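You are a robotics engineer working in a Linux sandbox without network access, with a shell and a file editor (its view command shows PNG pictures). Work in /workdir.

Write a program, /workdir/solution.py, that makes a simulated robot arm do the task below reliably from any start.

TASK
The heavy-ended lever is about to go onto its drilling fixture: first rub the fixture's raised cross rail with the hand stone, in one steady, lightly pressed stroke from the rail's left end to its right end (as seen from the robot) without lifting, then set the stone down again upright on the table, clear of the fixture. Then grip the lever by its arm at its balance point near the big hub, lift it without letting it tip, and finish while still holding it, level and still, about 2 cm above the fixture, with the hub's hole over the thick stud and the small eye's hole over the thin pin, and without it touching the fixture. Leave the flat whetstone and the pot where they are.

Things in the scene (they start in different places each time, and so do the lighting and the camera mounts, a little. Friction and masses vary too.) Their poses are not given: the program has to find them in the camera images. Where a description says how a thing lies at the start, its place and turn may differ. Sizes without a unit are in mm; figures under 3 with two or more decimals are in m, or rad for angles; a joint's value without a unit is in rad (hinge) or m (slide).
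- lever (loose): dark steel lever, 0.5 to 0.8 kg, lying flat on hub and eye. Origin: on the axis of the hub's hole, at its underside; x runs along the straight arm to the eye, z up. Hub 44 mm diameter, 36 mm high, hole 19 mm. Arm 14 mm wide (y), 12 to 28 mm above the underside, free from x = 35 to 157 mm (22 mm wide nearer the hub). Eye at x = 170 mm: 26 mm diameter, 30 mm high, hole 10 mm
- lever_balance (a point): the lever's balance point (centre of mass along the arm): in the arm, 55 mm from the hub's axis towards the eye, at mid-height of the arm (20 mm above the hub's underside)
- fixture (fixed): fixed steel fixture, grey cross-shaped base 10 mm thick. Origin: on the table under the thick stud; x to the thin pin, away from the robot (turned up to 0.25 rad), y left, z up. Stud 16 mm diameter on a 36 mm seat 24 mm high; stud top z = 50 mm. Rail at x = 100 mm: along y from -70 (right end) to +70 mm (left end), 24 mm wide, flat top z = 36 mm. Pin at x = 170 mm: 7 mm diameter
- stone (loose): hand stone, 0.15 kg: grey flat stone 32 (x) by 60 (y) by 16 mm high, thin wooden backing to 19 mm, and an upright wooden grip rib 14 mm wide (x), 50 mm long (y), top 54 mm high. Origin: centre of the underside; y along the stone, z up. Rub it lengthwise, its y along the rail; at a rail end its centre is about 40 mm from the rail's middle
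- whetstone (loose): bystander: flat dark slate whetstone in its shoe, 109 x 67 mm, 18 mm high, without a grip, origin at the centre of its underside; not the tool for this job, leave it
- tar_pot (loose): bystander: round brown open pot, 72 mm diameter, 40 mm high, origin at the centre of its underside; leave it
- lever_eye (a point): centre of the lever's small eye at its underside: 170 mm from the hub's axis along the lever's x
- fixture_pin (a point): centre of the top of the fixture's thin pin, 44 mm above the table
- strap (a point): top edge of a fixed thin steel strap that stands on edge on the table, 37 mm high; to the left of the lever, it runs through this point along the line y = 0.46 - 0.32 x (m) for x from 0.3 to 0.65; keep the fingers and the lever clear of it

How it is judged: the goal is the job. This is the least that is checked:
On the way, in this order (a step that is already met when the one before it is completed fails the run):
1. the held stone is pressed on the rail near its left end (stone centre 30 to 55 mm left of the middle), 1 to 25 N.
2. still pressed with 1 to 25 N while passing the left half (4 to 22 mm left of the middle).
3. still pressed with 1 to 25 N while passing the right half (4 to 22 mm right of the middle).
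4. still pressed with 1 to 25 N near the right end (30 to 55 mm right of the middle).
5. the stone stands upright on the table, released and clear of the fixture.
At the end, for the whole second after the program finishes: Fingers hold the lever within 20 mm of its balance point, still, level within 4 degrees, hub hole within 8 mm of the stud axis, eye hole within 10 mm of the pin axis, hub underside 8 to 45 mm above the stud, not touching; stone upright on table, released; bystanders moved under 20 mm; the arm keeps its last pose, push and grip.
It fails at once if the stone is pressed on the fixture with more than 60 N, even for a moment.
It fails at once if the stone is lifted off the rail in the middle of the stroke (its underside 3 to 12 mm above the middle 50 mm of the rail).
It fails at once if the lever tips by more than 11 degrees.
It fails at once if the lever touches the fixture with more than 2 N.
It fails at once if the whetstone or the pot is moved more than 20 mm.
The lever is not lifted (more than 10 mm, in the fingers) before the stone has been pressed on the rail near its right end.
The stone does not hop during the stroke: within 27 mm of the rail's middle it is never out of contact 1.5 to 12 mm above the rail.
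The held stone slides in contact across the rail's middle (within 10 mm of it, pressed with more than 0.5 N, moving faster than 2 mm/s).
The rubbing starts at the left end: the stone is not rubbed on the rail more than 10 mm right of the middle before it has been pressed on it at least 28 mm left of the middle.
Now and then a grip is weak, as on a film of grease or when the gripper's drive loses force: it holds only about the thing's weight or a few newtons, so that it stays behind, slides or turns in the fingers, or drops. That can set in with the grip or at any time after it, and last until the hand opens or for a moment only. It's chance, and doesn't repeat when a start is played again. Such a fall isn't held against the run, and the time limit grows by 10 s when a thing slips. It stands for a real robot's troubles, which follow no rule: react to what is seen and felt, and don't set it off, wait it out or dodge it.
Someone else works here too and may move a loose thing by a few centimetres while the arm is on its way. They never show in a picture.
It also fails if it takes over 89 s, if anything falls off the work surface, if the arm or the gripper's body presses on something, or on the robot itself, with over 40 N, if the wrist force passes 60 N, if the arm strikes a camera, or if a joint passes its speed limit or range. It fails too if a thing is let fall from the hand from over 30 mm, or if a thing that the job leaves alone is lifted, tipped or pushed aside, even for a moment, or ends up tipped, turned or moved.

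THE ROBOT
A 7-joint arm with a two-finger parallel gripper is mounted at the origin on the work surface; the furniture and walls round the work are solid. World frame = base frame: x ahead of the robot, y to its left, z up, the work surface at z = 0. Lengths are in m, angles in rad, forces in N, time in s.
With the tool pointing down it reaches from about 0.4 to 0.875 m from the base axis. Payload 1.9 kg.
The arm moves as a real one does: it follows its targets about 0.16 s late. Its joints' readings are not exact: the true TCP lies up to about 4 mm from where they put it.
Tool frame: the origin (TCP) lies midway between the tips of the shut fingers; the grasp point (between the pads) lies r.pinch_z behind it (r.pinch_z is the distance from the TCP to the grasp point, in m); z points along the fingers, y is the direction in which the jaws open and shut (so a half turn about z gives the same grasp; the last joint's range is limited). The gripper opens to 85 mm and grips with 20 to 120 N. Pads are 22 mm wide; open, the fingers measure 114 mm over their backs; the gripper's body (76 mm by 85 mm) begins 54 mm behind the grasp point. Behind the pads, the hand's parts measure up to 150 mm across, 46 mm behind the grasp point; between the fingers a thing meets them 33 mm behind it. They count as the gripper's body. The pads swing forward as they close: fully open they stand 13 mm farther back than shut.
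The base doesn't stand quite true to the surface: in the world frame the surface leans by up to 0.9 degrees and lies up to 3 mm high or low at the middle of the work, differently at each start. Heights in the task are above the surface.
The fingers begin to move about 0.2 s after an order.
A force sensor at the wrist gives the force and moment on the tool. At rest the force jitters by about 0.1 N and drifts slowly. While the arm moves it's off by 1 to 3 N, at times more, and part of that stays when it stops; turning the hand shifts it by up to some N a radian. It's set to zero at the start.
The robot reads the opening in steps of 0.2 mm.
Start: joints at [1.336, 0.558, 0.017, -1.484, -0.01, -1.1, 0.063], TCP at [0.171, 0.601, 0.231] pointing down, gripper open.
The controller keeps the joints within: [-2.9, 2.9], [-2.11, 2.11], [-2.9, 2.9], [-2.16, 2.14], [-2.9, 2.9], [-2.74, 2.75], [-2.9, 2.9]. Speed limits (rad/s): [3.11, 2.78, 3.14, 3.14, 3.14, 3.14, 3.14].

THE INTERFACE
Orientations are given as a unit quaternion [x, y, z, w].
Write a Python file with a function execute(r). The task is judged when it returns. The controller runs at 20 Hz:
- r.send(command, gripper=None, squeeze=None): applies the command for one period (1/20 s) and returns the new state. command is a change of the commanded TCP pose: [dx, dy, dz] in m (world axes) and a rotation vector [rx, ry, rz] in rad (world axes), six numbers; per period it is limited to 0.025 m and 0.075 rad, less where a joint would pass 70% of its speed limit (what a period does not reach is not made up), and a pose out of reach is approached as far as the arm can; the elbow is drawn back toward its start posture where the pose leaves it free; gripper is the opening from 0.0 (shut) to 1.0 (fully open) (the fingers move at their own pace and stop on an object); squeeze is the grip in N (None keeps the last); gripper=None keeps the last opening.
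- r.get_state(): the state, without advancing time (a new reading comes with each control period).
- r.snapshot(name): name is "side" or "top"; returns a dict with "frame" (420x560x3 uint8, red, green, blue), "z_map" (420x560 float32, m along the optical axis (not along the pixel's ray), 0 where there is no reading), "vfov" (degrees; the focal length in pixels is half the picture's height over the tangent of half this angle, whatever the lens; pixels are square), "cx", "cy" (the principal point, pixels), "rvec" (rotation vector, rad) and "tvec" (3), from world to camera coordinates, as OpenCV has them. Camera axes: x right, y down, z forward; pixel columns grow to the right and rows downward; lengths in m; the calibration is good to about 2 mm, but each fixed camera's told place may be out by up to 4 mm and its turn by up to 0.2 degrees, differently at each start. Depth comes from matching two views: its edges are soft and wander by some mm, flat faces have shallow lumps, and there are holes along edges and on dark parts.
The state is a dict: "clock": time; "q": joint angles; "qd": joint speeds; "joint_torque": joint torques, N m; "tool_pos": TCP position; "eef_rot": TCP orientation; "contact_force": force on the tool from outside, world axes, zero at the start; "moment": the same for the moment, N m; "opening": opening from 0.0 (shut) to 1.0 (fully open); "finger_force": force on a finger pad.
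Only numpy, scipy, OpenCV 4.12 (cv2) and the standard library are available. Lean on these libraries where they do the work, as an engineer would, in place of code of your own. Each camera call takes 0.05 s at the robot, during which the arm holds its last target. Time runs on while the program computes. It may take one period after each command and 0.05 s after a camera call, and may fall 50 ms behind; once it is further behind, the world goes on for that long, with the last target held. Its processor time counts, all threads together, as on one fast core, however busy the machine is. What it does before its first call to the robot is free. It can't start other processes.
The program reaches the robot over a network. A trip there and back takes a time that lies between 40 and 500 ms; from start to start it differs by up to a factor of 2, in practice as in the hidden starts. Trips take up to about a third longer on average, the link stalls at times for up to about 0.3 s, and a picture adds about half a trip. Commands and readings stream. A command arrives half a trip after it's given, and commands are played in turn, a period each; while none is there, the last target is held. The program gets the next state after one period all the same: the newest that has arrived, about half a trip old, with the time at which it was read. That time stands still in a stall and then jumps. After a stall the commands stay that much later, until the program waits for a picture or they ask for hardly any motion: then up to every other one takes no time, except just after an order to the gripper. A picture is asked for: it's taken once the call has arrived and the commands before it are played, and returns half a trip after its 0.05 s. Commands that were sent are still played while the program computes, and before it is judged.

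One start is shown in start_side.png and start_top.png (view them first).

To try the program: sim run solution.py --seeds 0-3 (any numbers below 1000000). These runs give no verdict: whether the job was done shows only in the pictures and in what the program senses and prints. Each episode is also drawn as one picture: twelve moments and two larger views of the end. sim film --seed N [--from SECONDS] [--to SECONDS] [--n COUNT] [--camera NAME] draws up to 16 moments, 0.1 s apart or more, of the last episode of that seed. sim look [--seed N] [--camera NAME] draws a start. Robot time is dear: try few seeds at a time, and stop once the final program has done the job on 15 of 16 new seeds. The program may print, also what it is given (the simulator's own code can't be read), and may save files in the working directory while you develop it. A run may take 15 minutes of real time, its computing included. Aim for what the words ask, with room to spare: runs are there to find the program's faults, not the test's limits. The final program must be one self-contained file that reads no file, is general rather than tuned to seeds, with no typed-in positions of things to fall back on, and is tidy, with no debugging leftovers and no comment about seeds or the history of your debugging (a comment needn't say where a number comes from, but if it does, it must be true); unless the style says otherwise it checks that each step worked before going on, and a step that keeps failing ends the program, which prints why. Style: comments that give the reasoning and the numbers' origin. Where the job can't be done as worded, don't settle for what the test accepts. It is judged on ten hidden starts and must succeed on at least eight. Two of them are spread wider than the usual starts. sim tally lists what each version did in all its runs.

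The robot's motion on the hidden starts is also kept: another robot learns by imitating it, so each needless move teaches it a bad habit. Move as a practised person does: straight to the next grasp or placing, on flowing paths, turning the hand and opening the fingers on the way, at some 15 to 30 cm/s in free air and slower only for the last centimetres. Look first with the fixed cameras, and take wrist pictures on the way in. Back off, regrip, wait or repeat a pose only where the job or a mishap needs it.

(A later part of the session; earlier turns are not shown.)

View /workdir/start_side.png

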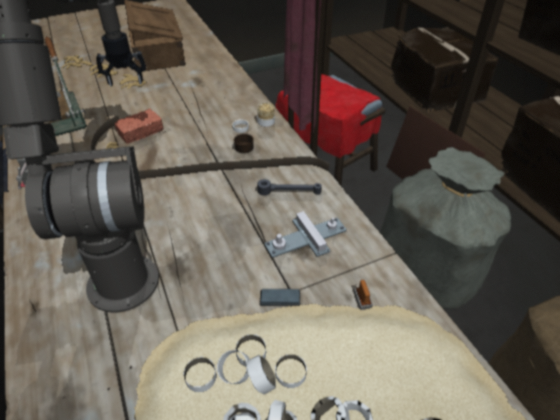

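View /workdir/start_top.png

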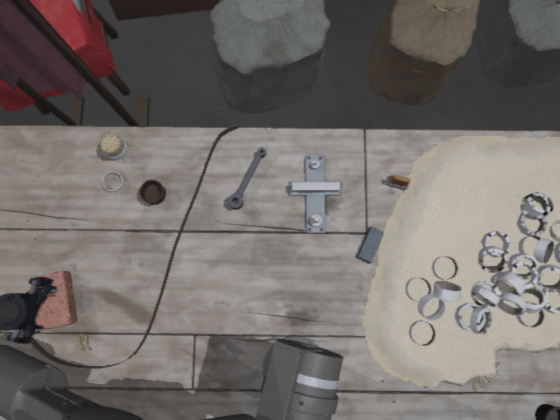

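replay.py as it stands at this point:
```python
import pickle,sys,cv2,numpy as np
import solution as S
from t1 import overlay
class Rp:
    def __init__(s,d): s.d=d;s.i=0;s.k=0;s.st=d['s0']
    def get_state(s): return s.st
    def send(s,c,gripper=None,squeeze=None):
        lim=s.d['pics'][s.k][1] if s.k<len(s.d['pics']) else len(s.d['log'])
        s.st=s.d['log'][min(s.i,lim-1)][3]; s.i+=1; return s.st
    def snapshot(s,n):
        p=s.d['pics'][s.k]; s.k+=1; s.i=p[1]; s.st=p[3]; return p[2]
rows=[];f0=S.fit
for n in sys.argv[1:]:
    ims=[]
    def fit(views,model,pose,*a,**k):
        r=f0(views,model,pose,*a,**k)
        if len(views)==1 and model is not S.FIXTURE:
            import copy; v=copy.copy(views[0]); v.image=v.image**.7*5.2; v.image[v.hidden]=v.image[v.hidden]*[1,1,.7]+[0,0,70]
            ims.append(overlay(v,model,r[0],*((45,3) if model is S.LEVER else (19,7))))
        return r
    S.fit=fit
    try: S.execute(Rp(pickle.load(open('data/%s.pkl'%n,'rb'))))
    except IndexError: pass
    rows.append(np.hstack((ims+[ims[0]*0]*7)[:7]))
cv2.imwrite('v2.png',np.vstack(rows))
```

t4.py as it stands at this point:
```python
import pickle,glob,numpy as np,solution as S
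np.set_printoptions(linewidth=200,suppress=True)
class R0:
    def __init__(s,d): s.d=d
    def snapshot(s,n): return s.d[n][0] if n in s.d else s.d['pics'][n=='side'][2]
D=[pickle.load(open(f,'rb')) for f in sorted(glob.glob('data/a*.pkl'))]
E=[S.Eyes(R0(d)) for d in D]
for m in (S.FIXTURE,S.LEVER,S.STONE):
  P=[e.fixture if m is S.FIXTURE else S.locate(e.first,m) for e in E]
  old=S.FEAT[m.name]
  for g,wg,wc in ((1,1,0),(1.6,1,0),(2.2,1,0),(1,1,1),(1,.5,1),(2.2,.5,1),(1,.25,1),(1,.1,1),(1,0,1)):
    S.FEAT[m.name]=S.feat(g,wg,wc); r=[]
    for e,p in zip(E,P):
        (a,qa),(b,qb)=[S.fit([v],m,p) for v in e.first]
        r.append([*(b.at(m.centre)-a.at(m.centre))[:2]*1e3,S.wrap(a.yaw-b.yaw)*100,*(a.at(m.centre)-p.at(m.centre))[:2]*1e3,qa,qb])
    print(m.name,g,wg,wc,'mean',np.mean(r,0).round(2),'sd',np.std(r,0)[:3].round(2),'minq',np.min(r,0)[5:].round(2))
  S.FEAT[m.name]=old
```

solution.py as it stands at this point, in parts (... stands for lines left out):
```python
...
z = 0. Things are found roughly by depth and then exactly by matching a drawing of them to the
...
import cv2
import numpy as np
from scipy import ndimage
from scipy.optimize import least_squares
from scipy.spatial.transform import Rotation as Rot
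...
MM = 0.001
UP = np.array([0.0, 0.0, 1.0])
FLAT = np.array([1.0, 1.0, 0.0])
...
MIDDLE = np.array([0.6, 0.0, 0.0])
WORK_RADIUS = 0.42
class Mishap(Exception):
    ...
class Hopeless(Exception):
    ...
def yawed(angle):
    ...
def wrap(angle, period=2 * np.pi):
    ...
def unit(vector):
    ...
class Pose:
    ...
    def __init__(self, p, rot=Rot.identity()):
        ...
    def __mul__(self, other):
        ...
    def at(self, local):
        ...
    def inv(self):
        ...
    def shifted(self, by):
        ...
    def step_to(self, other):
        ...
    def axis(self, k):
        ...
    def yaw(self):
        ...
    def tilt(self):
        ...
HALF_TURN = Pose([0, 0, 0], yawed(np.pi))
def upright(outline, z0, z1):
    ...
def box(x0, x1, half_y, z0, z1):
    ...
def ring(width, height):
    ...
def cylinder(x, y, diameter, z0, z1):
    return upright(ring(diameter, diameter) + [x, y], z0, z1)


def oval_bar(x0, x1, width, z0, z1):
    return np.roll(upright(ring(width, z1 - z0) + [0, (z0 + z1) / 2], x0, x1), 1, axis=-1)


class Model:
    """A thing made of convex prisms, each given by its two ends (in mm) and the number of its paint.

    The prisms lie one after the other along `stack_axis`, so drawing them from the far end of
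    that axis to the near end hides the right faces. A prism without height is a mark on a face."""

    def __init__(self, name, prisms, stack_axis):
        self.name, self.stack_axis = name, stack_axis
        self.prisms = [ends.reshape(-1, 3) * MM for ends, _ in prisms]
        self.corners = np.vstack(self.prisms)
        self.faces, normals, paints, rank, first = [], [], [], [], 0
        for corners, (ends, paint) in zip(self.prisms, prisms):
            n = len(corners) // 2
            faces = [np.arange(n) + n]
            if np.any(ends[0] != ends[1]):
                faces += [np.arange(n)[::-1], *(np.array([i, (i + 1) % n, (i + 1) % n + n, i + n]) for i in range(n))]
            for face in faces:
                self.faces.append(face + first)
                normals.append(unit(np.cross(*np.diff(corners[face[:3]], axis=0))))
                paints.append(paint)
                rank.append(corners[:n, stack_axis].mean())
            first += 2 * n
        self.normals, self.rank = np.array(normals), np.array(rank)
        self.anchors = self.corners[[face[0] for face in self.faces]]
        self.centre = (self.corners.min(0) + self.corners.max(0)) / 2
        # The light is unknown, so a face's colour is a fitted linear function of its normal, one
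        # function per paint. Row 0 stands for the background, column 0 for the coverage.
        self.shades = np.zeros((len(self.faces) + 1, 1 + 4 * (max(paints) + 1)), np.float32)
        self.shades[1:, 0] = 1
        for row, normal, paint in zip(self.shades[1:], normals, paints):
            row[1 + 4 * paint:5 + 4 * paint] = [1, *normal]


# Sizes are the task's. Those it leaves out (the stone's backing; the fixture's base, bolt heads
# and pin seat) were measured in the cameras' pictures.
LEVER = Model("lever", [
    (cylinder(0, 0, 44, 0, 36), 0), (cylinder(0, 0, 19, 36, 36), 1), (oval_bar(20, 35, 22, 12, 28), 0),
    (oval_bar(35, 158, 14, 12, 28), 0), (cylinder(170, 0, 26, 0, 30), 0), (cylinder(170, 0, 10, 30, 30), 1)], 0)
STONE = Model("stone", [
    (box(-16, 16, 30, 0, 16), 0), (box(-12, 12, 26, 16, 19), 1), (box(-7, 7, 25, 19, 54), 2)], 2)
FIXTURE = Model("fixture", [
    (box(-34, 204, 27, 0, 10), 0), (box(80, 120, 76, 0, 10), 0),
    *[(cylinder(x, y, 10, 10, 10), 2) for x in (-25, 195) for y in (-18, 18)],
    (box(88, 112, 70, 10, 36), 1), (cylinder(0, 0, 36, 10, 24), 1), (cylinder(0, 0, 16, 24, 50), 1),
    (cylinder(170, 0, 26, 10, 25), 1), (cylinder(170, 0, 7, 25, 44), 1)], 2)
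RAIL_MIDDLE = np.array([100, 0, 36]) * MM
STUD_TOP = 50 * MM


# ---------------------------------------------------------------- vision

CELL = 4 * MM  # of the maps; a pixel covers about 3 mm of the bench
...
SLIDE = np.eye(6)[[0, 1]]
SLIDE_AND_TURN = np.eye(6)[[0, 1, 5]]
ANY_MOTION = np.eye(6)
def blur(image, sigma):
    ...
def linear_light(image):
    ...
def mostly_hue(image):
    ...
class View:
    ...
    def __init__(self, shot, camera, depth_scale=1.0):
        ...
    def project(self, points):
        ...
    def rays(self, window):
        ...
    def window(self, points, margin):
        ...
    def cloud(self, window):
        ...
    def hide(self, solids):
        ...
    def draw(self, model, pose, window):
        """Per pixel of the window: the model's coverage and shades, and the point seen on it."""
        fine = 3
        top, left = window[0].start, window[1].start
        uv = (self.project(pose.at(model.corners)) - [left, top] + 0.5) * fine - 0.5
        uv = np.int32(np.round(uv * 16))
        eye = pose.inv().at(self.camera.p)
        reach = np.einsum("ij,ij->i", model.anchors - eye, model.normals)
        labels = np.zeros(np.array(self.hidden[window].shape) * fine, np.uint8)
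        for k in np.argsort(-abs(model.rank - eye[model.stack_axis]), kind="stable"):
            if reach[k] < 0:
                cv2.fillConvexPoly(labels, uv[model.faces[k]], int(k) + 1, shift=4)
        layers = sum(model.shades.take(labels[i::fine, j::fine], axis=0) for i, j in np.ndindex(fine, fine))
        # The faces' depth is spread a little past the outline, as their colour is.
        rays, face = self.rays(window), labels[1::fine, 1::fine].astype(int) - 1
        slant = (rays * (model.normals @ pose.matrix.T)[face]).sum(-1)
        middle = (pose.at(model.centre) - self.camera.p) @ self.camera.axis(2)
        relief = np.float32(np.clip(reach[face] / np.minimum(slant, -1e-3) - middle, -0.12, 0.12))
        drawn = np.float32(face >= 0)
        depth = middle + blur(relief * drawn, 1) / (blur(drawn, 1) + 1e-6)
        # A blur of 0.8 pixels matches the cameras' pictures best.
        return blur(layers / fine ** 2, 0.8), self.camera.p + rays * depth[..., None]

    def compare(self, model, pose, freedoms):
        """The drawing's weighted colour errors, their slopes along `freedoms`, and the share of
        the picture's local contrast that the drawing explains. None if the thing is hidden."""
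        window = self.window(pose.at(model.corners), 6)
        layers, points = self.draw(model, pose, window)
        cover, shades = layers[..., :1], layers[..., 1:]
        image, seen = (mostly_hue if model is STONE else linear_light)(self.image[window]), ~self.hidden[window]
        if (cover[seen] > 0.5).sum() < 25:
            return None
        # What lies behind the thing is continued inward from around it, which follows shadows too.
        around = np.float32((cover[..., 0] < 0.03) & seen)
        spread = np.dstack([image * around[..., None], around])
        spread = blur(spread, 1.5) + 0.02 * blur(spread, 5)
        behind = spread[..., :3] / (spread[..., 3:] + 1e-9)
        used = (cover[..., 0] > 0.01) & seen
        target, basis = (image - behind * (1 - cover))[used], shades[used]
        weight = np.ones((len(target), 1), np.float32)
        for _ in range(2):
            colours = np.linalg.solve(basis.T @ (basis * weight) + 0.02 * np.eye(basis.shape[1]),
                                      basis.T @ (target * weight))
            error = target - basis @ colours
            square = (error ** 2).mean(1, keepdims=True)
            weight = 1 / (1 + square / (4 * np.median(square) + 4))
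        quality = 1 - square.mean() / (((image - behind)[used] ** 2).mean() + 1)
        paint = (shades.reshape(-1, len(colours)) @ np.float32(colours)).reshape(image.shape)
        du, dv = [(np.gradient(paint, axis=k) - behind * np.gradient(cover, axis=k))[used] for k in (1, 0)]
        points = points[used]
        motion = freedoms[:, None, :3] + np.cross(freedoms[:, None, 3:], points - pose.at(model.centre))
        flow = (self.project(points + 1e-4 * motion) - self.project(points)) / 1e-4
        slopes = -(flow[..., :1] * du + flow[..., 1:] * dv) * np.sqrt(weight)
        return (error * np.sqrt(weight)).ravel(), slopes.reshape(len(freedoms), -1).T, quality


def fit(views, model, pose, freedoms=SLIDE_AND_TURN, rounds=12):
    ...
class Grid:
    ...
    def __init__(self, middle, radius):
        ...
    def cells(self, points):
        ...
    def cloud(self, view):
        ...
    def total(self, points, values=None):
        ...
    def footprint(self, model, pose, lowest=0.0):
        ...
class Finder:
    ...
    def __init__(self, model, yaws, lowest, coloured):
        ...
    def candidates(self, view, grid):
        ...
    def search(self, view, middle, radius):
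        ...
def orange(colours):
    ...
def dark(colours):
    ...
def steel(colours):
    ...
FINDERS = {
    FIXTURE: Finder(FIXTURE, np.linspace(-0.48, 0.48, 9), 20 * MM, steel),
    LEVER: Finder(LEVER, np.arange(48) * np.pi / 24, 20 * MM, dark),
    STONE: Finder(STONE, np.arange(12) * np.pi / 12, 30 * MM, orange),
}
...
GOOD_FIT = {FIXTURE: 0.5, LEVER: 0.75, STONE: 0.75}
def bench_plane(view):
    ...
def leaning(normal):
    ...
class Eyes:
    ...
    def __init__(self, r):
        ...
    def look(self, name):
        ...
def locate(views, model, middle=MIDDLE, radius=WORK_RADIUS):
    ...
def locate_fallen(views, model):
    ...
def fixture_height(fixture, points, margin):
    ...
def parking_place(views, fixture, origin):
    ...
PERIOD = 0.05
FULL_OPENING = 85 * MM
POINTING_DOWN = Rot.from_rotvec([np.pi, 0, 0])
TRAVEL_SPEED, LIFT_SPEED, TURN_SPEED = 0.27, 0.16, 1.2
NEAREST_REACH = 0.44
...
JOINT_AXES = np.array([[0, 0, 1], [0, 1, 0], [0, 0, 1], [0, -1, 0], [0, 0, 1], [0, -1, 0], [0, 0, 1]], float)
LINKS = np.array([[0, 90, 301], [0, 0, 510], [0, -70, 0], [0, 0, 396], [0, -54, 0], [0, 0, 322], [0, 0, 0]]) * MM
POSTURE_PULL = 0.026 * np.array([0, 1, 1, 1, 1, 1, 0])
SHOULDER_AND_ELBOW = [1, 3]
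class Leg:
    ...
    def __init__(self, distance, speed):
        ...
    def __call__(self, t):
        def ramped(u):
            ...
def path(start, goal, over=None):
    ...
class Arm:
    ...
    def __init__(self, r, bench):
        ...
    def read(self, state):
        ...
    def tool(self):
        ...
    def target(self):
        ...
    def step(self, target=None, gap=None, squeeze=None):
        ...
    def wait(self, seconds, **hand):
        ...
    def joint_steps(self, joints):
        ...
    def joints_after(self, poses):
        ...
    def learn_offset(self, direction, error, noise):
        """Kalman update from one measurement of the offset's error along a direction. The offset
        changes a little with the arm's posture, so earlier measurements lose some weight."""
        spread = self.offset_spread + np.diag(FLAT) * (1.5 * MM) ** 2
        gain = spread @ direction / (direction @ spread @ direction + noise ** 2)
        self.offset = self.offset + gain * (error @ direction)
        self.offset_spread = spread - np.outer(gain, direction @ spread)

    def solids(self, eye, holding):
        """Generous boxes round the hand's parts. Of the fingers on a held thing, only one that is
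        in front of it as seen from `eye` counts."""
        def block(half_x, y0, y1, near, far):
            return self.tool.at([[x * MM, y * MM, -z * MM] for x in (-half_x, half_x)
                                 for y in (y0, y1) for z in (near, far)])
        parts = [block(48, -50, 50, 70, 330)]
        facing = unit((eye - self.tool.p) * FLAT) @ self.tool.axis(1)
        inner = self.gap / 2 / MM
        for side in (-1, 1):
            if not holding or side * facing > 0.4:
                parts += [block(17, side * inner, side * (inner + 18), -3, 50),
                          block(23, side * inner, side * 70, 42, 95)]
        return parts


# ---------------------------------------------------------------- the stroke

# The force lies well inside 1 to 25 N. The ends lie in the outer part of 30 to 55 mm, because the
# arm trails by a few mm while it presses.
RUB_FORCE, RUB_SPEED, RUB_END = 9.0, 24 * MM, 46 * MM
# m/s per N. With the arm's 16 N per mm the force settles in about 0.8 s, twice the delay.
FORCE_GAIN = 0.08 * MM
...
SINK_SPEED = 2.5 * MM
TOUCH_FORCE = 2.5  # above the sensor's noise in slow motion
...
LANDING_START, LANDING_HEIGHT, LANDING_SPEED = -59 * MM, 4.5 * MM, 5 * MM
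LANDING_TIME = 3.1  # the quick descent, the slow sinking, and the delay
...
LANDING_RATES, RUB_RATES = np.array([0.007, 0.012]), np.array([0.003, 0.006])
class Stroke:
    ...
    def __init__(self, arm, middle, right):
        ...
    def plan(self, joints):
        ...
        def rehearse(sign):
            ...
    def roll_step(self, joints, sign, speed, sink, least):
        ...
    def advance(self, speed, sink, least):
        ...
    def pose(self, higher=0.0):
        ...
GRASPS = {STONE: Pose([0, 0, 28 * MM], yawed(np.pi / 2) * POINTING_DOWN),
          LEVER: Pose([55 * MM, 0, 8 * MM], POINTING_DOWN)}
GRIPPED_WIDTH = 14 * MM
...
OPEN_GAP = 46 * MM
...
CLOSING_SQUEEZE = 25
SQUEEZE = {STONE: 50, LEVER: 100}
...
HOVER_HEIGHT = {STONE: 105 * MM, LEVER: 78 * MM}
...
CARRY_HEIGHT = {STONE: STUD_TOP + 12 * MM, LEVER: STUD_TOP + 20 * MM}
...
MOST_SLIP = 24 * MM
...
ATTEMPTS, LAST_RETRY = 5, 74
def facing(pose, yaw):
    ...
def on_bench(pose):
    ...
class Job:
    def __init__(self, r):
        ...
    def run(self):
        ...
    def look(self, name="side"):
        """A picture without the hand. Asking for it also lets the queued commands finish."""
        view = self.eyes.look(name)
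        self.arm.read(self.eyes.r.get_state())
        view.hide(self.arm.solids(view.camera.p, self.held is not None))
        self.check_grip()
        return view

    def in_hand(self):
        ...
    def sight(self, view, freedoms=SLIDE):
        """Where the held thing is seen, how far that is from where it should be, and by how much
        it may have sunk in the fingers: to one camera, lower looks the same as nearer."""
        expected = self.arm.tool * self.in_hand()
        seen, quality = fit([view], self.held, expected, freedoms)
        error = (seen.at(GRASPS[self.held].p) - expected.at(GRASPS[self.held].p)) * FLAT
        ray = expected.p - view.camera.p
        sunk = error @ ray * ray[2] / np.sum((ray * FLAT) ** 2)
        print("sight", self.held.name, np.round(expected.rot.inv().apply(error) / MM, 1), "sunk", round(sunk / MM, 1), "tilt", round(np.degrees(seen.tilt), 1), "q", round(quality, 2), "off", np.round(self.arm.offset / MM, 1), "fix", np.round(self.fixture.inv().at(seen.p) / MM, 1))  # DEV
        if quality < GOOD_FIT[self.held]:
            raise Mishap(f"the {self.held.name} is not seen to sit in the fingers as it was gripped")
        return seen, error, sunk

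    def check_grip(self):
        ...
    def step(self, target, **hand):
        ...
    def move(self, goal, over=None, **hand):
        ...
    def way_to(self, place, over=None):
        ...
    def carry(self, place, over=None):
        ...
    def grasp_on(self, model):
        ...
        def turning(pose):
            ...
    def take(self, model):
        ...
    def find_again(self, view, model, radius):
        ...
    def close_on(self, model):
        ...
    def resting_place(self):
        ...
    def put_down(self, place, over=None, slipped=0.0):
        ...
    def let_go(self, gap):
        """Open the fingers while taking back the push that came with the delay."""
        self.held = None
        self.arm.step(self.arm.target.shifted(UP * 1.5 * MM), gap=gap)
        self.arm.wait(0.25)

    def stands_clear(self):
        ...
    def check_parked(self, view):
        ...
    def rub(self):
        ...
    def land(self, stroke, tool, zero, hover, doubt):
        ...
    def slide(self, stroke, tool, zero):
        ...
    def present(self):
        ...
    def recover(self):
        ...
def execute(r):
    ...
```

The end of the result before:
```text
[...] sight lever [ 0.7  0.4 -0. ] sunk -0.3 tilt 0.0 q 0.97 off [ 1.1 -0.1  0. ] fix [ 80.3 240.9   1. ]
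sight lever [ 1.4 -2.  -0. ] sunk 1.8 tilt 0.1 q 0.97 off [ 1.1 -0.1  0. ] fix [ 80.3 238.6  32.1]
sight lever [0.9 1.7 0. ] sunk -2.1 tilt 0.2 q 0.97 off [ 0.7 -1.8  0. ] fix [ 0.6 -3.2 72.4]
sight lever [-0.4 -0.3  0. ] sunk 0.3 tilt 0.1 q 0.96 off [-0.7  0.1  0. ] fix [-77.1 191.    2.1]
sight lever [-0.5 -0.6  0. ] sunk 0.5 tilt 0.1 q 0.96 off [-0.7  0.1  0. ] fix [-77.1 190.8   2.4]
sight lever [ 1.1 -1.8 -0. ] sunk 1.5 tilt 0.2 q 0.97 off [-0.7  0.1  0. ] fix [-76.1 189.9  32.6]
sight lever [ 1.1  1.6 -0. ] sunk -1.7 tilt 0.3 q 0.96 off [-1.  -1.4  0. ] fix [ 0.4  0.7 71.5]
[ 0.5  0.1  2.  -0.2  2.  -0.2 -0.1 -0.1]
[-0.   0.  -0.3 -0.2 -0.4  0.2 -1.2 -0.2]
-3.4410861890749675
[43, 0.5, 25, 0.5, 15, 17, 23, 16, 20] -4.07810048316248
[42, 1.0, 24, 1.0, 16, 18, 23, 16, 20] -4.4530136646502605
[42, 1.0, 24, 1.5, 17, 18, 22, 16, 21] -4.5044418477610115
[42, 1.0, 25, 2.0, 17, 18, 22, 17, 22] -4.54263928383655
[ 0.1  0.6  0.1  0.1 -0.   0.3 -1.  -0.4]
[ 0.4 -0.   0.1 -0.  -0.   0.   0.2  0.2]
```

```bash
cd /workdir; python3 - <<'E'
s=open('solution.py').read()
a=s.index("# Sizes are the task's.");b=s.index("STONE = Model(")
s=s[:a]+'''# Sizes are the task's, and those it leaves out were measured in the cameras' pictures. The
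# lever's edges are rounded, so its sizes were fitted to pictures too, and differ by a mm or two.
LEVER = Model("lever", [
    (cylinder(0, 0, 42, 1, 35), 0), (cylinder(0, 0, 21, 35, 35), 1),
    (oval_bar(20, 35, 22, 12, 28), 0), (oval_bar(35, 158, 16.5, 11, 29), 0),
    (cylinder(170, 0, 24.5, 1.5, 28.5), 0), (cylinder(170, 0, 10, 28.5, 28.5), 1)], 0)
'''+s[b:]
open('solution.py','w').write(s)
E
python3 replay.py r216421898 r216483277 r216482727 r216485985 | grep lever | cut -c1-100
python3 - <<'E'
import pickle,numpy as np
for n in 'r216421898 r216482727 r216485985'.split():
    d=pickle.load(open('data/%s.pkl'%n,'rb'));L=d['log']
    C=d['s0']['tool_pos']+np.cumsum([l[0][:3] for l in L],0)
    i=[k for k,l in enumerate(L) if l[1] and k>200][0]
    for k in range(i-20,i+10,2):
        s=L[k][3];print(k-i,'%.2f %.1f %.1f F%.0f'%(s['clock'],C[k,2]*1e3,s['tool_pos'][2]*1e3,s['contact_force'][2]),np.round((s['tool_pos']-C[k])[:2]*1e3,1),s['joint_torque'][:4].round(0),np.round((s['q']-L[i][3]['q'])[:4]*1e3,1))
    print()
E
```

```text
refind lever [ 0.5  2.6 -0. ] 0.005
sight lever [-0.8  3.   0. ] sunk -2.9 tilt 0.0 q 0.96 off [ 0.8 -0.2  0. ] fix [ 18.7 202.5   1.7]
sight lever [-0.8  3.4 -0. ] sunk -3.2 tilt 0.0 q 0.97 off [ 0.8 -0.2  0. ] fix [ 19.1 202.8   2. ]
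sight lever [-0.3  2.7  0. ] sunk -2.4 tilt 0.2 q 0.99 off [ 0.8 -0.2  0. ] fix [ 18.2 201.6  32.1]
sight lever [-0.9 -0.1  0. ] sunk 0.3 tilt 0.5 q 1.0 off [1.5 2.2 0. ] fix [-1.2 -1.3 70.2]
Done: the lever is held over the fixture.
refind lever [-0.9 -0.8  0. ] 0.009
sight lever [-0.7 -0.7 -0. ] sunk 0.4 tilt 0.0 q 0.97 off [-3.4  0.4  0. ] fix [-47.5 208.4   2.5]
sight lever [-0.6 -0.8  0. ] sunk 0.5 tilt 0.0 q 0.97 off [-3.4  0.4  0. ] fix [-47.5 208.1   2.7]
sight lever [ 0.5 -2.3 -0. ] sunk 2.0 tilt 0.2 q 0.98 off [-3.4  0.4  0. ] fix [-49.1 205.6  32.6]
sight lever [-1.   1.5 -0. ] sunk -1.2 tilt 0.3 q 0.99 off [-3.9 -1.7  0. ] fix [-1.7  0.4 71. ]
Done: the lever is held over the fixture.
refind lever [1.  0.4 0. ] -0.018
sight lever [ 0.1 -1.7 -0. ] sunk 1.6 tilt 0.0 q 0.97 off [ 1.1 -0.1  0. ] fix [7.750e+01 2.392e+02 
sight lever [ 0.6 -0.6 -0. ] sunk 0.6 tilt 0.0 q 0.97 off [ 1.1 -0.1  0. ] fix [ 79.7 240.2   1. ]
sight lever [ 0.4 -0.5 -0. ] sunk 0.5 tilt 0.1 q 0.99 off [ 1.1 -0.1  0. ] fix [ 80.1 240.3  32.1]
sight lever [ 1.2  1.7 -0. ] sunk -2.3 tilt 0.2 q 0.99 off [ 1.  -0.6  0. ] fix [ 1.4 -1.9 72.3]
Done: the lever is held over the fixture.
refind lever [0.1 0.7 0. ] -0.006
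sight lever [-0.5 -1.7  0. ] sunk 1.4 tilt 0.1 q 0.96 off [-0.7  0.1  0. ] fix [-77.  189.5   2.1]
sight lever [-0.4 -1.5  0. ] sunk 1.2 tilt 0.1 q 0.95 off [-0.7  0.1  0. ] fix [-76.7 189.8   2.4]
sight lever [ 1.4 -2.1 -0. ] sunk 1.8 tilt 0.2 q 0.99 off [-0.7  0.1  0. ] fix [-75.3 189.3  32.6]
sight lever [0.  3.2 0. ] sunk -2.8 tilt 0.5 q 0.98 off [-1.1 -1.8  0. ] fix [-0.2  1.9 71.9]
Done: the lever is held over the fixture.
-20 17.21 26.6 70.7 F-1 [14.1  2.2] [ -9. -21. -12.  -5.] [ 12.5 -86.8   3.1  40. ]
-18 17.31 24.2 64.5 F0 [ 7.7 -0.5] [-11.  23. -11.  -4.] [  4.5 -81.    0.2  20.8]
-16 17.42 24.1 51.3 F-1 [ 4.4 -0.8] [-14.  -8. -11.  -6.] [  1.8 -56.2  -0.   10.1]
-14 17.50 23.8 40.1 F-2 [ 2.3 -0.7] [-14. -33.  -9.  -6.] [  0.8 -33.1   0.    5.3]
-12 17.61 23.6 29.6 F-1 [-0.1 -0.4] [-13. -50.  -7.  -6.] [  0.  -11.1   0.    1.5]
-10 17.71 23.3 26.0 F-2 [-0.5 -0.3] [-12. -39.  -6.  -6.] [-0.  -3.5  0.   0.2]
-8 17.82 23.1 25.6 F-1 [ 0.2 -0.3] [-10. -27.  -7.  -7.] [-0.  -2.7  0.  -0.1]
-6 17.91 22.8 25.5 F-1 [ 0.6 -0.3] [ -8. -21.  -8.  -7.] [-0.  -2.7  0.  -0.1]
-4 18.00 22.6 25.3 F-1 [ 0.6 -0.1] [ -5. -23. -10.  -7.] [-0.  -2.2  0.  -0.1]
-2 18.10 22.3 24.5 F-1 [0.4 0.1] [ -1. -25. -13.  -6.] [-0.  -0.6  0.  -0.1]
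0 18.21 23.7 24.3 F20 [0.3 0.3] [  3. -18. -15.  -5.] [0. 0. 0. 0.]
2 18.29 23.7 24.3 F21 [0.3 0.2] [  4. -15. -15.  -5.] [ 0.1 -0.  -0.5  0. ]
4 18.41 23.7 24.3 F26 [0.3 0.2] [  6. -13. -16.  -4.] [ 0.1  0.  -1.   0.1]
6 18.51 23.8 24.2 F35 [0.3 0.2] [  9. -19. -17.  -3.] [ 0.1  0.2 -1.4  0.1]
8 18.60 26.7 24.3 F27 [ 0.  -0.1] [ 11. -23. -16.  -2.] [ 0.1  0.3 -2.3  0.1]

-20 18.08 25.0 28.3 F-2 [0.4 0.6] [-14. -49.   7.  19.] [ 4.6 -2.6 -7.2  2.6]
-18 18.19 24.8 28.2 F-1 [1.1 0.2] [-14. -43.   7.  17.] [ 3.9 -2.5 -6.3  2.6]
-16 18.28 24.5 28.1 F-1 [ 1.4 -0. ] [-14. -40.   7.  15.] [ 3.4 -2.5 -5.6  2.6]
-14 18.39 24.3 28.0 F-1 [ 1.7 -0.2] [-14. -39.   7.  12.] [ 2.8 -2.3 -4.7  2.7]
-12 18.48 24.0 27.3 F-1 [ 1.7 -0.2] [-14. -43.   7.   9.] [ 2.3 -1.4 -4.   2.6]
-10 18.59 23.8 26.7 F-1 [ 1.8 -0.2] [-14. -44.   7.   6.] [ 1.8 -0.6 -3.1  2.6]
-8 18.68 23.5 26.5 F-1 [ 1.9 -0.3] [-14. -43.   7.   3.] [ 1.5 -0.4 -2.5  2.6]
-6 18.79 23.3 26.4 F-1 [ 2.1 -0.3] [-14. -42.   7.  -1.] [ 1.  -0.2 -1.8  2.6]
-4 18.88 23.0 26.3 F-1 [ 2.2 -0.4] [-14. -42.   7.  -4.] [ 0.7 -0.1 -1.2  2.6]
-2 18.97 22.8 25.5 F-1 [ 1.2 -0. ] [-14. -42.   7.  -1.] [ 0.4  0.1 -0.7  0.5]
0 19.09 24.2 25.4 F8 [ 1.1 -0.1] [-14. -40.   7.  -3.] [0. 0. 0. 0.]
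2 19.18 24.2 25.4 F10 [ 1.1 -0.1] [-15. -38.   7.  -4.] [-0.3 -0.   0.5 -0.1]
4 19.28 24.2 25.4 F14 [ 1.2 -0.1] [-15. -40.   7.  -4.] [-0.7 -0.1  1.3 -0.2]
6 19.39 24.3 25.4 F18 [ 1.2 -0.1] [-15. -46.   8.  -4.] [-1.1 -0.2  2.1 -0.2]
8 19.48 27.3 24.8 F1 [0.6 0.2] [-14. -48.   7.  -1.] [-1.6  0.   2.8 -1.4]

-20 18.36 28.9 32.2 F-1 [1.3 0.5] [-14. -41.   7.  15.] [ 2.9 -3.8 -4.2  3.4]
-18 18.47 28.6 32.1 F-1 [1.8 0.1] [-14. -36.   7.  12.] [ 2.  -3.7 -3.5  3.4]
-16 18.55 28.4 31.9 F-1 [2. 0.] [-15. -38.   7.   9.] [ 1.7 -3.4 -3.1  3.4]
-14 18.65 28.1 31.2 F-2 [1.9 0. ] [-15. -41.   7.   7.] [ 1.4 -2.3 -2.6  3.4]
-12 18.76 27.9 30.6 F-1 [1.9 0. ] [-15. -41.   7.   3.] [ 1.1 -1.5 -2.1  3.4]
-10 18.86 27.6 30.3 F-1 [2. 0.] [-15. -41.   7.  -0.] [ 0.9 -1.1 -1.7  3.4]
-8 18.95 27.4 30.2 F-1 [2.1 0. ] [-15. -40.   7.  -3.] [ 0.7 -0.9 -1.4  3.4]
-6 19.07 27.1 29.7 F-2 [1.7 0.1] [-15. -40.   7.  -2.] [ 0.5 -0.7 -1.   2.4]
-4 19.17 26.9 28.9 F-2 [0.6 0.2] [-15. -41.   7.  -1.] [ 0.3 -0.3 -0.6  0.5]
-2 19.27 26.7 28.6 F0 [0.4 0.3] [-15. -40.   7.  -2.] [ 0.1  0.  -0.3  0. ]
0 19.34 28.0 28.6 F3 [0.5 0.3] [-15. -38.   7.  -3.] [0. 0. 0. 0.]
2 19.47 28.0 28.6 F4 [0.5 0.3] [-15. -35.   7.  -4.] [-0.2  0.   0.3  0. ]
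4 19.56 28.0 28.6 F5 [0.8 0.2] [-15. -35.   7.  -5.] [-0.5  0.   0.6  0. ]
6 19.67 28.1 28.6 F5 [0.9 0.2] [-15. -42.   7.  -5.] [-0.7 -0.   0.9 -0. ]
8 19.76 31.1 28.3 F0 [0.6 0.3] [-15. -44.   7.  -3.] [-0.9  0.1  1.2 -0.6]
```

```bash
cd /workdir; cat > t8.py <<'E'
import pickle,sys,cv2,numpy as np,types,io,contextlib,glob
np.set_printoptions(linewidth=200,suppress=True)
import solution as S
exec(open('replay.py').read().split('rows=[]')[0])
f0=S.fit;runs=[]
for n in sys.argv[1:]:
    c=[]
    def fit(views,model,pose,*a,**k):
        r=f0(views,model,pose,*a,**k)
        if model is S.STONE: c.append((views,pose,a,r[0]))
        return r
    S.fit=fit
    with contextlib.redirect_stdout(io.StringIO()) as o:
        try: S.execute(Rp(pickle.load(open('data/%s.pkl'%n,'rb'))))
        except IndexError: pass
    runs.append(c)
S.fit=f0
class R0:
    def __init__(s,d): s.d=d
    def snapshot(s,n): return s.d[n][0]
E=[S.Eyes(R0(pickle.load(open(f,'rb')))) for f in sorted(glob.glob('data/a*.pkl'))]
hue=S.mostly_hue; S.mostly_hue=S.linear_light
P=[S.locate(e.first,S.STONE) for e in E]
ref=[f0(c[3][0],S.STONE,c[3][3])[0] for c in runs]
print('parked (light)',[np.round((p.p-c[3][3].p)[:2]*1e3,1) for p,c in zip(ref,runs)])
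sh=S.STONE.shades.copy()
def mk(w,c):
    def f(im):
        r,g,b=np.moveaxis(im,-1,0)
        if c: r,g,b=[73*(x/160)**2.2 for x in (r,g,b)]; sc=150/(r+g+b+c)
        else: sc=300/(r+g+b+20)
        return np.dstack([w*S.linear_light(im).mean(-1),sc*(r-b),sc*(r-g)])
    return f
for name,w,c,grey,flat in (('now',.3,0,0,0),('grey',0,0,1,0),('grey flat',0,0,1,1),('grey lin10',0,10,1,0),('grey lin30',0,30,1,0),('grey lin80',0,80,1,0)):
    S.mostly_hue=mk(w,c); s=sh.copy()
    if grey: s[:,1:5]=0
    if flat: s[:,6:9]=0;s[:,10:12]=0
    S.STONE.shades=s; r=[]
    for e,p in zip(E,P):
        (a,qa),(b,qb)=[f0([v],S.STONE,p) for v in e.first]
        r.append([*(a.p-p.p)[:2]*1e3,*(b.p-p.p)[:2]*1e3,S.wrap(a.yaw-b.yaw)*100,qa,qb])
    print(name,'mean',np.mean(r,0).round(2),'sd',np.std(r,0)[:5].round(2),'minq',np.min(r,0)[5:].round(2))
    for c_ in runs:
        v,p,a,_=c_[2]; x,q=f0(v,S.STONE,p,*a); y,q2=f0(v,S.STONE,p.shifted(S.UP*.008),*a)
        print('   held',np.round((x.p-p.p)[:2]*1e3,1),round(q,2),'from +8:',np.round((y.p-p.p)[:2]*1e3,1),' hover q %.2f'%f0(c_[1][0],S.STONE,c_[1][3])[1])
E
export OMP_NUM_THREADS=1 OPENBLAS_NUM_THREADS=1; python3 t8.py r216421898 r216483277 r216482727 r216485985
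```

```text
parked (light) [array([-1.1, -1.8]), array([3.5, 3. ]), array([1.5, 2. ]), array([2.7, 2.4])]
now mean [-0.59  0.98 -1.49 -2.14  0.38  0.98  0.97] sd [0.7  0.65 0.67 0.98 1.25] minq [0.97 0.95]
   held [2.5 7.4] 0.96 from +8: [-1.4  0.4]  hover q 0.96
   held [-3.6  5.7] 0.92 from +8: [-7.5 -1.4]  hover q 0.98
   held [1.4 1.2] 0.97 from +8: [-2.9 -4.6]  hover q 0.99
   held [0.1 7. ] 0.9 from +8: [-3.6  1.3]  hover q 0.97
grey mean [-0.67  1.09 -1.32 -1.79  0.78  0.97  0.95] sd [0.6  0.94 0.52 0.99 1.94] minq [0.97 0.93]
   held [2.4 7.1] 0.96 from +8: [-1.4  0.4]  hover q 0.96
   held [-3.9  4.8] 0.89 from +8: [-7.6 -2.3]  hover q 0.97
   held [1.4 1.2] 0.97 from +8: [-2.8 -4.7]  hover q 0.99
   held [-0.5  6. ] 0.86 from +8: [-4.8 -1.3]  hover q 0.95
grey flat mean [-0.37  0.47 -1.01 -1.19  0.66  0.96  0.94] sd [1.12 1.11 1.31 1.39 2.73] minq [0.95 0.92]
   held [1.5 1.6] 0.76 from +8: [-2.2 -5.3]  hover q 0.94
   held [-4.2 -2.4] 0.67 from +8: [-8.1 -9.8]  hover q 0.96
   held [ 1.2 -1. ] 0.95 from +8: [-3.3 -7.5]  hover q 0.97
   held [-1.3 -3.4] 0.59 from +8: [ -6.2 -11.9]  hover q 0.95
grey lin10 mean [-0.74  1.21 -1.27 -1.78  0.42  0.98  0.95] sd [0.62 0.91 0.42 0.74 1.83] minq [0.97 0.92]
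   held [2.4 6.6] 0.96 from +8: [-1.5 -0.1]  hover q 0.96
   held [-4.2  2.2] 0.85 from +8: [-7.9 -4.3]  hover q 0.96
   held [1.7 0.8] 0.97 from +8: [-2.6 -5.5]  hover q 0.98
   held [-1.   4.4] 0.84 from +8: [-5.  -2.2]  hover q 0.94
grey lin30 mean [-0.78  1.19 -1.23 -1.57 -0.26  0.98  0.95] sd [0.63 0.96 0.42 0.65 1.54] minq [0.97 0.91]
   held [2.1 5.9] 0.97 from +8: [-1.7 -0.7]  hover q 0.95
   held [-4.8  0.8] 0.78 from +8: [-8.5 -6.1]  hover q 0.91
   held [1.6 0.1] 0.96 from +8: [-2.6 -6.2]  hover q 0.96
   held [-1.3  3.1] 0.79 from +8: [-6.1 -4.9]  hover q 0.90
grey lin80 mean [-0.59  1.   -0.95 -1.18 -0.53  0.97  0.95] sd [0.61 0.68 0.46 0.57 1.13] minq [0.96 0.9 ]
   held [2.2 5.7] 0.97 from +8: [-1.8 -1. ]  hover q 0.91
   held [-5.4 -0.4] 0.65 from +8: [-9.1 -7.6]  hover q 0.81
   held [ 1.7 -0.9] 0.93 from +8: [-2.8 -7.6]  hover q 0.94
   held [-1.7  2.2] 0.72 from +8: [-6.5 -6.2]  hover q 0.85
```

```bash
cd /workdir; python3 - <<'E'
s=open('solution.py').read()
a=s.index("class Model:");b=s.index("        self.anchors =")
s=s[:a]+'''class Model:
    """A thing made of convex prisms, each given by its two ends (in mm) and the number of its paint.

    The prisms come in layers, from the bottom up, and within a layer lie side by side along x. So
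    drawing from the far layer and the far side to the near ones hides the right faces. A prism
    without height is a mark on a face."""

    def __init__(self, name, *layers):
        self.name = name
        self.prisms, self.faces, normals, paints, places = [], [], [], [], []
        for level, layer in enumerate(layers):
            for ends, paint in layer:
                corners, n, first = ends.reshape(-1, 3) * MM, ends.shape[1], sum(map(len, self.prisms))
                self.prisms.append(corners)
                faces = [np.arange(n) + n]
                if np.any(ends[0] != ends[1]):
                    faces.append(np.arange(n)[::-1])
                    faces += [np.array([i, (i + 1) % n, (i + 1) % n + n, i + n]) for i in range(n)]
                for face in faces:
                    self.faces.append(face + first)
                    normals.append(unit(np.cross(*np.diff(corners[face[:3]], axis=0))))
                    paints.append(paint)
                    places.append([level, round(corners[:, 0].mean(), 6)])
        self.corners, self.normals = np.vstack(self.prisms), np.array(normals)
        self.levels, self.sides = np.transpose(places)
'''+s[b:]
a=s.index("LEVER = Model(");b=s.index("RAIL_MIDDLE =")
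s=s[:a]+'''LEVER = Model("lever", [
    (cylinder(0, 0, 42, 1, 35), 0), (cylinder(0, 0, 21, 35, 35), 1),
    (oval_bar(20, 35, 22, 12, 28), 0), (oval_bar(35, 158, 16.5, 11, 29), 0),
    (cylinder(170, 0, 24.5, 1.5, 28.5), 0), (cylinder(170, 0, 10, 28.5, 28.5), 1)])
SLAB, BACKING, RIB = (box(-16, 16, 30, 0, 16), 0), (box(-12, 12, 26, 16, 19), 1), (box(-7, 7, 25, 19, 54), 2)
STONE = Model("stone", [SLAB], [BACKING], [RIB])
HELD_STONE = Model("stone", [SLAB], [BACKING], [RIB, (box(-20, -7, 11, 28, 70), 3), (box(7, 20, 11, 28, 70), 3)])
FIXTURE = Model(
    "fixture", [(box(-34, 204, 27, 0, 10), 0)], [(box(80, 120, 76, 0, 10), 0)],
    [(cylinder(x, y, 10, 10, 10), 2) for x in (-25, 195) for y in (-18, 18)],
    [(box(88, 112, 70, 10, 36), 1), (cylinder(0, 0, 36, 10, 24), 1), (cylinder(170, 0, 26, 10, 25), 1)],
    [(cylinder(0, 0, 16, 24, 50), 1), (cylinder(170, 0, 7, 25, 44), 1)])
'''+s[b:]
s=s.replace('''for k in np.argsort(-abs(model.rank - eye[model.stack_axis]), kind="stable"):''','''for k in np.lexsort([-abs(model.sides - eye[0]), model.levels * np.sign(eye[2])]):''')
s=s.replace("(mostly_hue if model is STONE else","(mostly_hue if model.name == \"stone\" else")
a=s.index("    def solids(");b=s.index("# ---------------------------------------------------------------- the stroke")
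s=s[:a]+'''    def solids(self, eye, with_fingers):
        """Generous boxes round the hand's parts. Without the fingers, only those that can be in
        front of a held thing as seen from `eye`."""
        def block(half_x, y0, y1, near, far):
            return self.tool.at([[x * MM, y * MM, -z * MM] for x in (-half_x, half_x)
                                 for y in (y0, y1) for z in (near, far)])

        parts = [block(48, -50, 50, 70, 330)]
        inner = self.gap / 2 / MM
        for side in (-1, 1):
            if with_fingers:
                parts.append(block(17, side * inner, side * (inner + 18), -3, 50))
            if with_fingers or side * unit((eye - self.tool.p) * FLAT) @ self.tool.axis(1) > 0.2:
                parts.append(block(23, side * inner, side * 70, 42, 95))
        return parts


'''+s[b:]
s=s.replace("view.hide(self.arm.solids(view.camera.p, self.held is not None))","view.hide(self.arm.solids(view.camera.p, with_fingers=self.held is not STONE))")
s=s.replace("seen, quality = fit([view], self.held, expected, freedoms)","# Fingers on the stone hide too much of it to be left out, so they are drawn with it.\n        seen, quality = fit([view], HELD_STONE if self.held is STONE else LEVER, expected, freedoms)")
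s=s.replace("self.arm.step(self.arm.target.shifted(UP * 1.5 * MM), gap=gap)","self.arm.step(self.arm.target.shifted(UP * 3 * MM), gap=gap)")
open('solution.py','w').write(s)
t=open('t8.py').read()
t=t.replace("if model is S.STONE:","if model.name=='stone':").replace("f0(v,S.STONE,p,*a)","f0(v,S.HELD_STONE,p,*a)").replace("f0(v,S.STONE,p.shifted","f0(v,S.HELD_STONE,p.shifted")
t=t.replace("S.STONE.shades=s;","S.STONE.shades=s; h=sh2.copy()\n    if grey: h[:,1:5]=0;h[:,13:]=0\n    if flat: h[:,6:9]=0;h[:,10:12]=0\n    S.HELD_STONE.shades=h;").replace("sh=S.STONE.shades.copy()","sh=S.STONE.shades.copy();sh2=S.HELD_STONE.shades.copy()")
t=t.replace("('now',.3,0,0,0),","('now',.3,0,0,0),('w1',1,0,0,0),('lin30',.3,30,0,0),").replace(",('grey lin80',0,80,1,0)","")
open('t8.py','w').write(t)
E
export OMP_NUM_THREADS=1 OPENBLAS_NUM_THREADS=1; python3 t8.py r216421898 r216483277 r216482727 r216485985
```

```text
parked (light) [array([-1.1, -1.8]), array([3.5, 3. ]), array([1.5, 2. ]), array([2.7, 2.4])]
now mean [-0.59  0.98 -1.49 -2.14  0.38  0.98  0.97] sd [0.7  0.65 0.67 0.98 1.25] minq [0.97 0.95]
   held [1.9 3. ] 0.96 from +8: [-1.  -0.3]  hover q 0.96
   held [-3.5  1.5] 0.96 from +8: [-6.  -4.6]  hover q 0.98
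   held [1.9 1.3] 0.95 from +8: [-2.4 -4.5]  hover q 0.99
   held [-0.4  3.7] 0.94 from +8: [-4.8 -3.6]  hover q 0.97
w1 mean [-0.29  0.4  -0.65 -0.97  0.36  0.97  0.97] sd [0.69 0.39 0.52 0.94 1.63] minq [0.94 0.96]
   held [3.  4.8] 0.96 from +8: [-0.9 -1.2]  hover q 0.96
   held [-3.5  1. ] 0.96 from +8: [-7.1 -4.6]  hover q 0.96
   held [ 2.2 -0.2] 0.97 from +8: [-2.2 -6.5]  hover q 0.98
   held [1.4 4.3] 0.97 from +8: [-3.1 -3.1]  hover q 0.97
lin30 mean [-0.78  1.06 -1.26 -1.92 -0.42  0.98  0.98] sd [0.72 0.68 0.4  0.7  1.51] minq [0.97 0.96]
   held [2.4 5.4] 0.98 from +8: [-1.6 -1.5]  hover q 0.95
   held [-4.1 -0.4] 0.92 from +8: [-7.2 -5.7]  hover q 0.93
   held [2.3 0.2] 0.96 from +8: [-1.9 -6.4]  hover q 0.97
   held [0.3 3.6] 0.95 from +8: [-3.6 -3. ]  hover q 0.94
grey mean [-0.67  1.09 -1.32 -1.79  0.78  0.97  0.95] sd [0.6  0.94 0.52 0.99 1.94] minq [0.97 0.93]
   held [1.7 3.1] 0.95 from +8: [-1.5 -0.1]  hover q 0.96
   held [-3.7  1.6] 0.94 from +8: [-7.7 -5.8]  hover q 0.97
   held [1.6 1.3] 0.92 from +8: [-2.7 -4.3]  hover q 0.99
   held [-0.9  0.3] 0.88 from +8: [-5.3 -5.5]  hover q 0.95
grey flat mean [-0.37  0.47 -1.01 -1.19  0.66  0.96  0.94] sd [1.12 1.11 1.31 1.39 2.73] minq [0.95 0.92]
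   held [2.8 3.3] 0.95 from +8: [-1.2 -3.7]  hover q 0.94
   held [-3.3  1.8] 0.94 from +8: [-7.2 -5.8]  hover q 0.96
   held [ 1.7 -1.8] 0.91 from +8: [-2.5 -8.6]  hover q 0.97
   held [-0.8 -0.4] 0.87 from +8: [-5.7 -8.9]  hover q 0.95
grey lin10 mean [-0.74  1.21 -1.27 -1.78  0.42  0.98  0.95] sd [0.62 0.91 0.42 0.74 1.83] minq [0.97 0.92]
   held [2.1 5.3] 0.97 from +8: [-1.9 -1. ]  hover q 0.96
   held [-3.9 -0.3] 0.92 from +8: [-7.7 -6.5]  hover q 0.96
   held [2.  0.8] 0.93 from +8: [-2.4 -5.5]  hover q 0.98
   held [-0.9  0.3] 0.86 from +8: [-5.4 -5.9]  hover q 0.94
grey lin30 mean [-0.78  1.19 -1.23 -1.57 -0.26  0.98  0.95] sd [0.63 0.96 0.42 0.65 1.54] minq [0.97 0.91]
   held [2.2 5.4] 0.97 from +8: [-1.8 -1.2]  hover q 0.95
   held [-4.2 -1.7] 0.87 from +8: [-8.  -7.6]  hover q 0.91
   held [2.2 0.2] 0.92 from +8: [-2.2 -6.4]  hover q 0.96
   held [-0.8  0.2] 0.79 from +8: [-5.6 -7.1]  hover q 0.90
```

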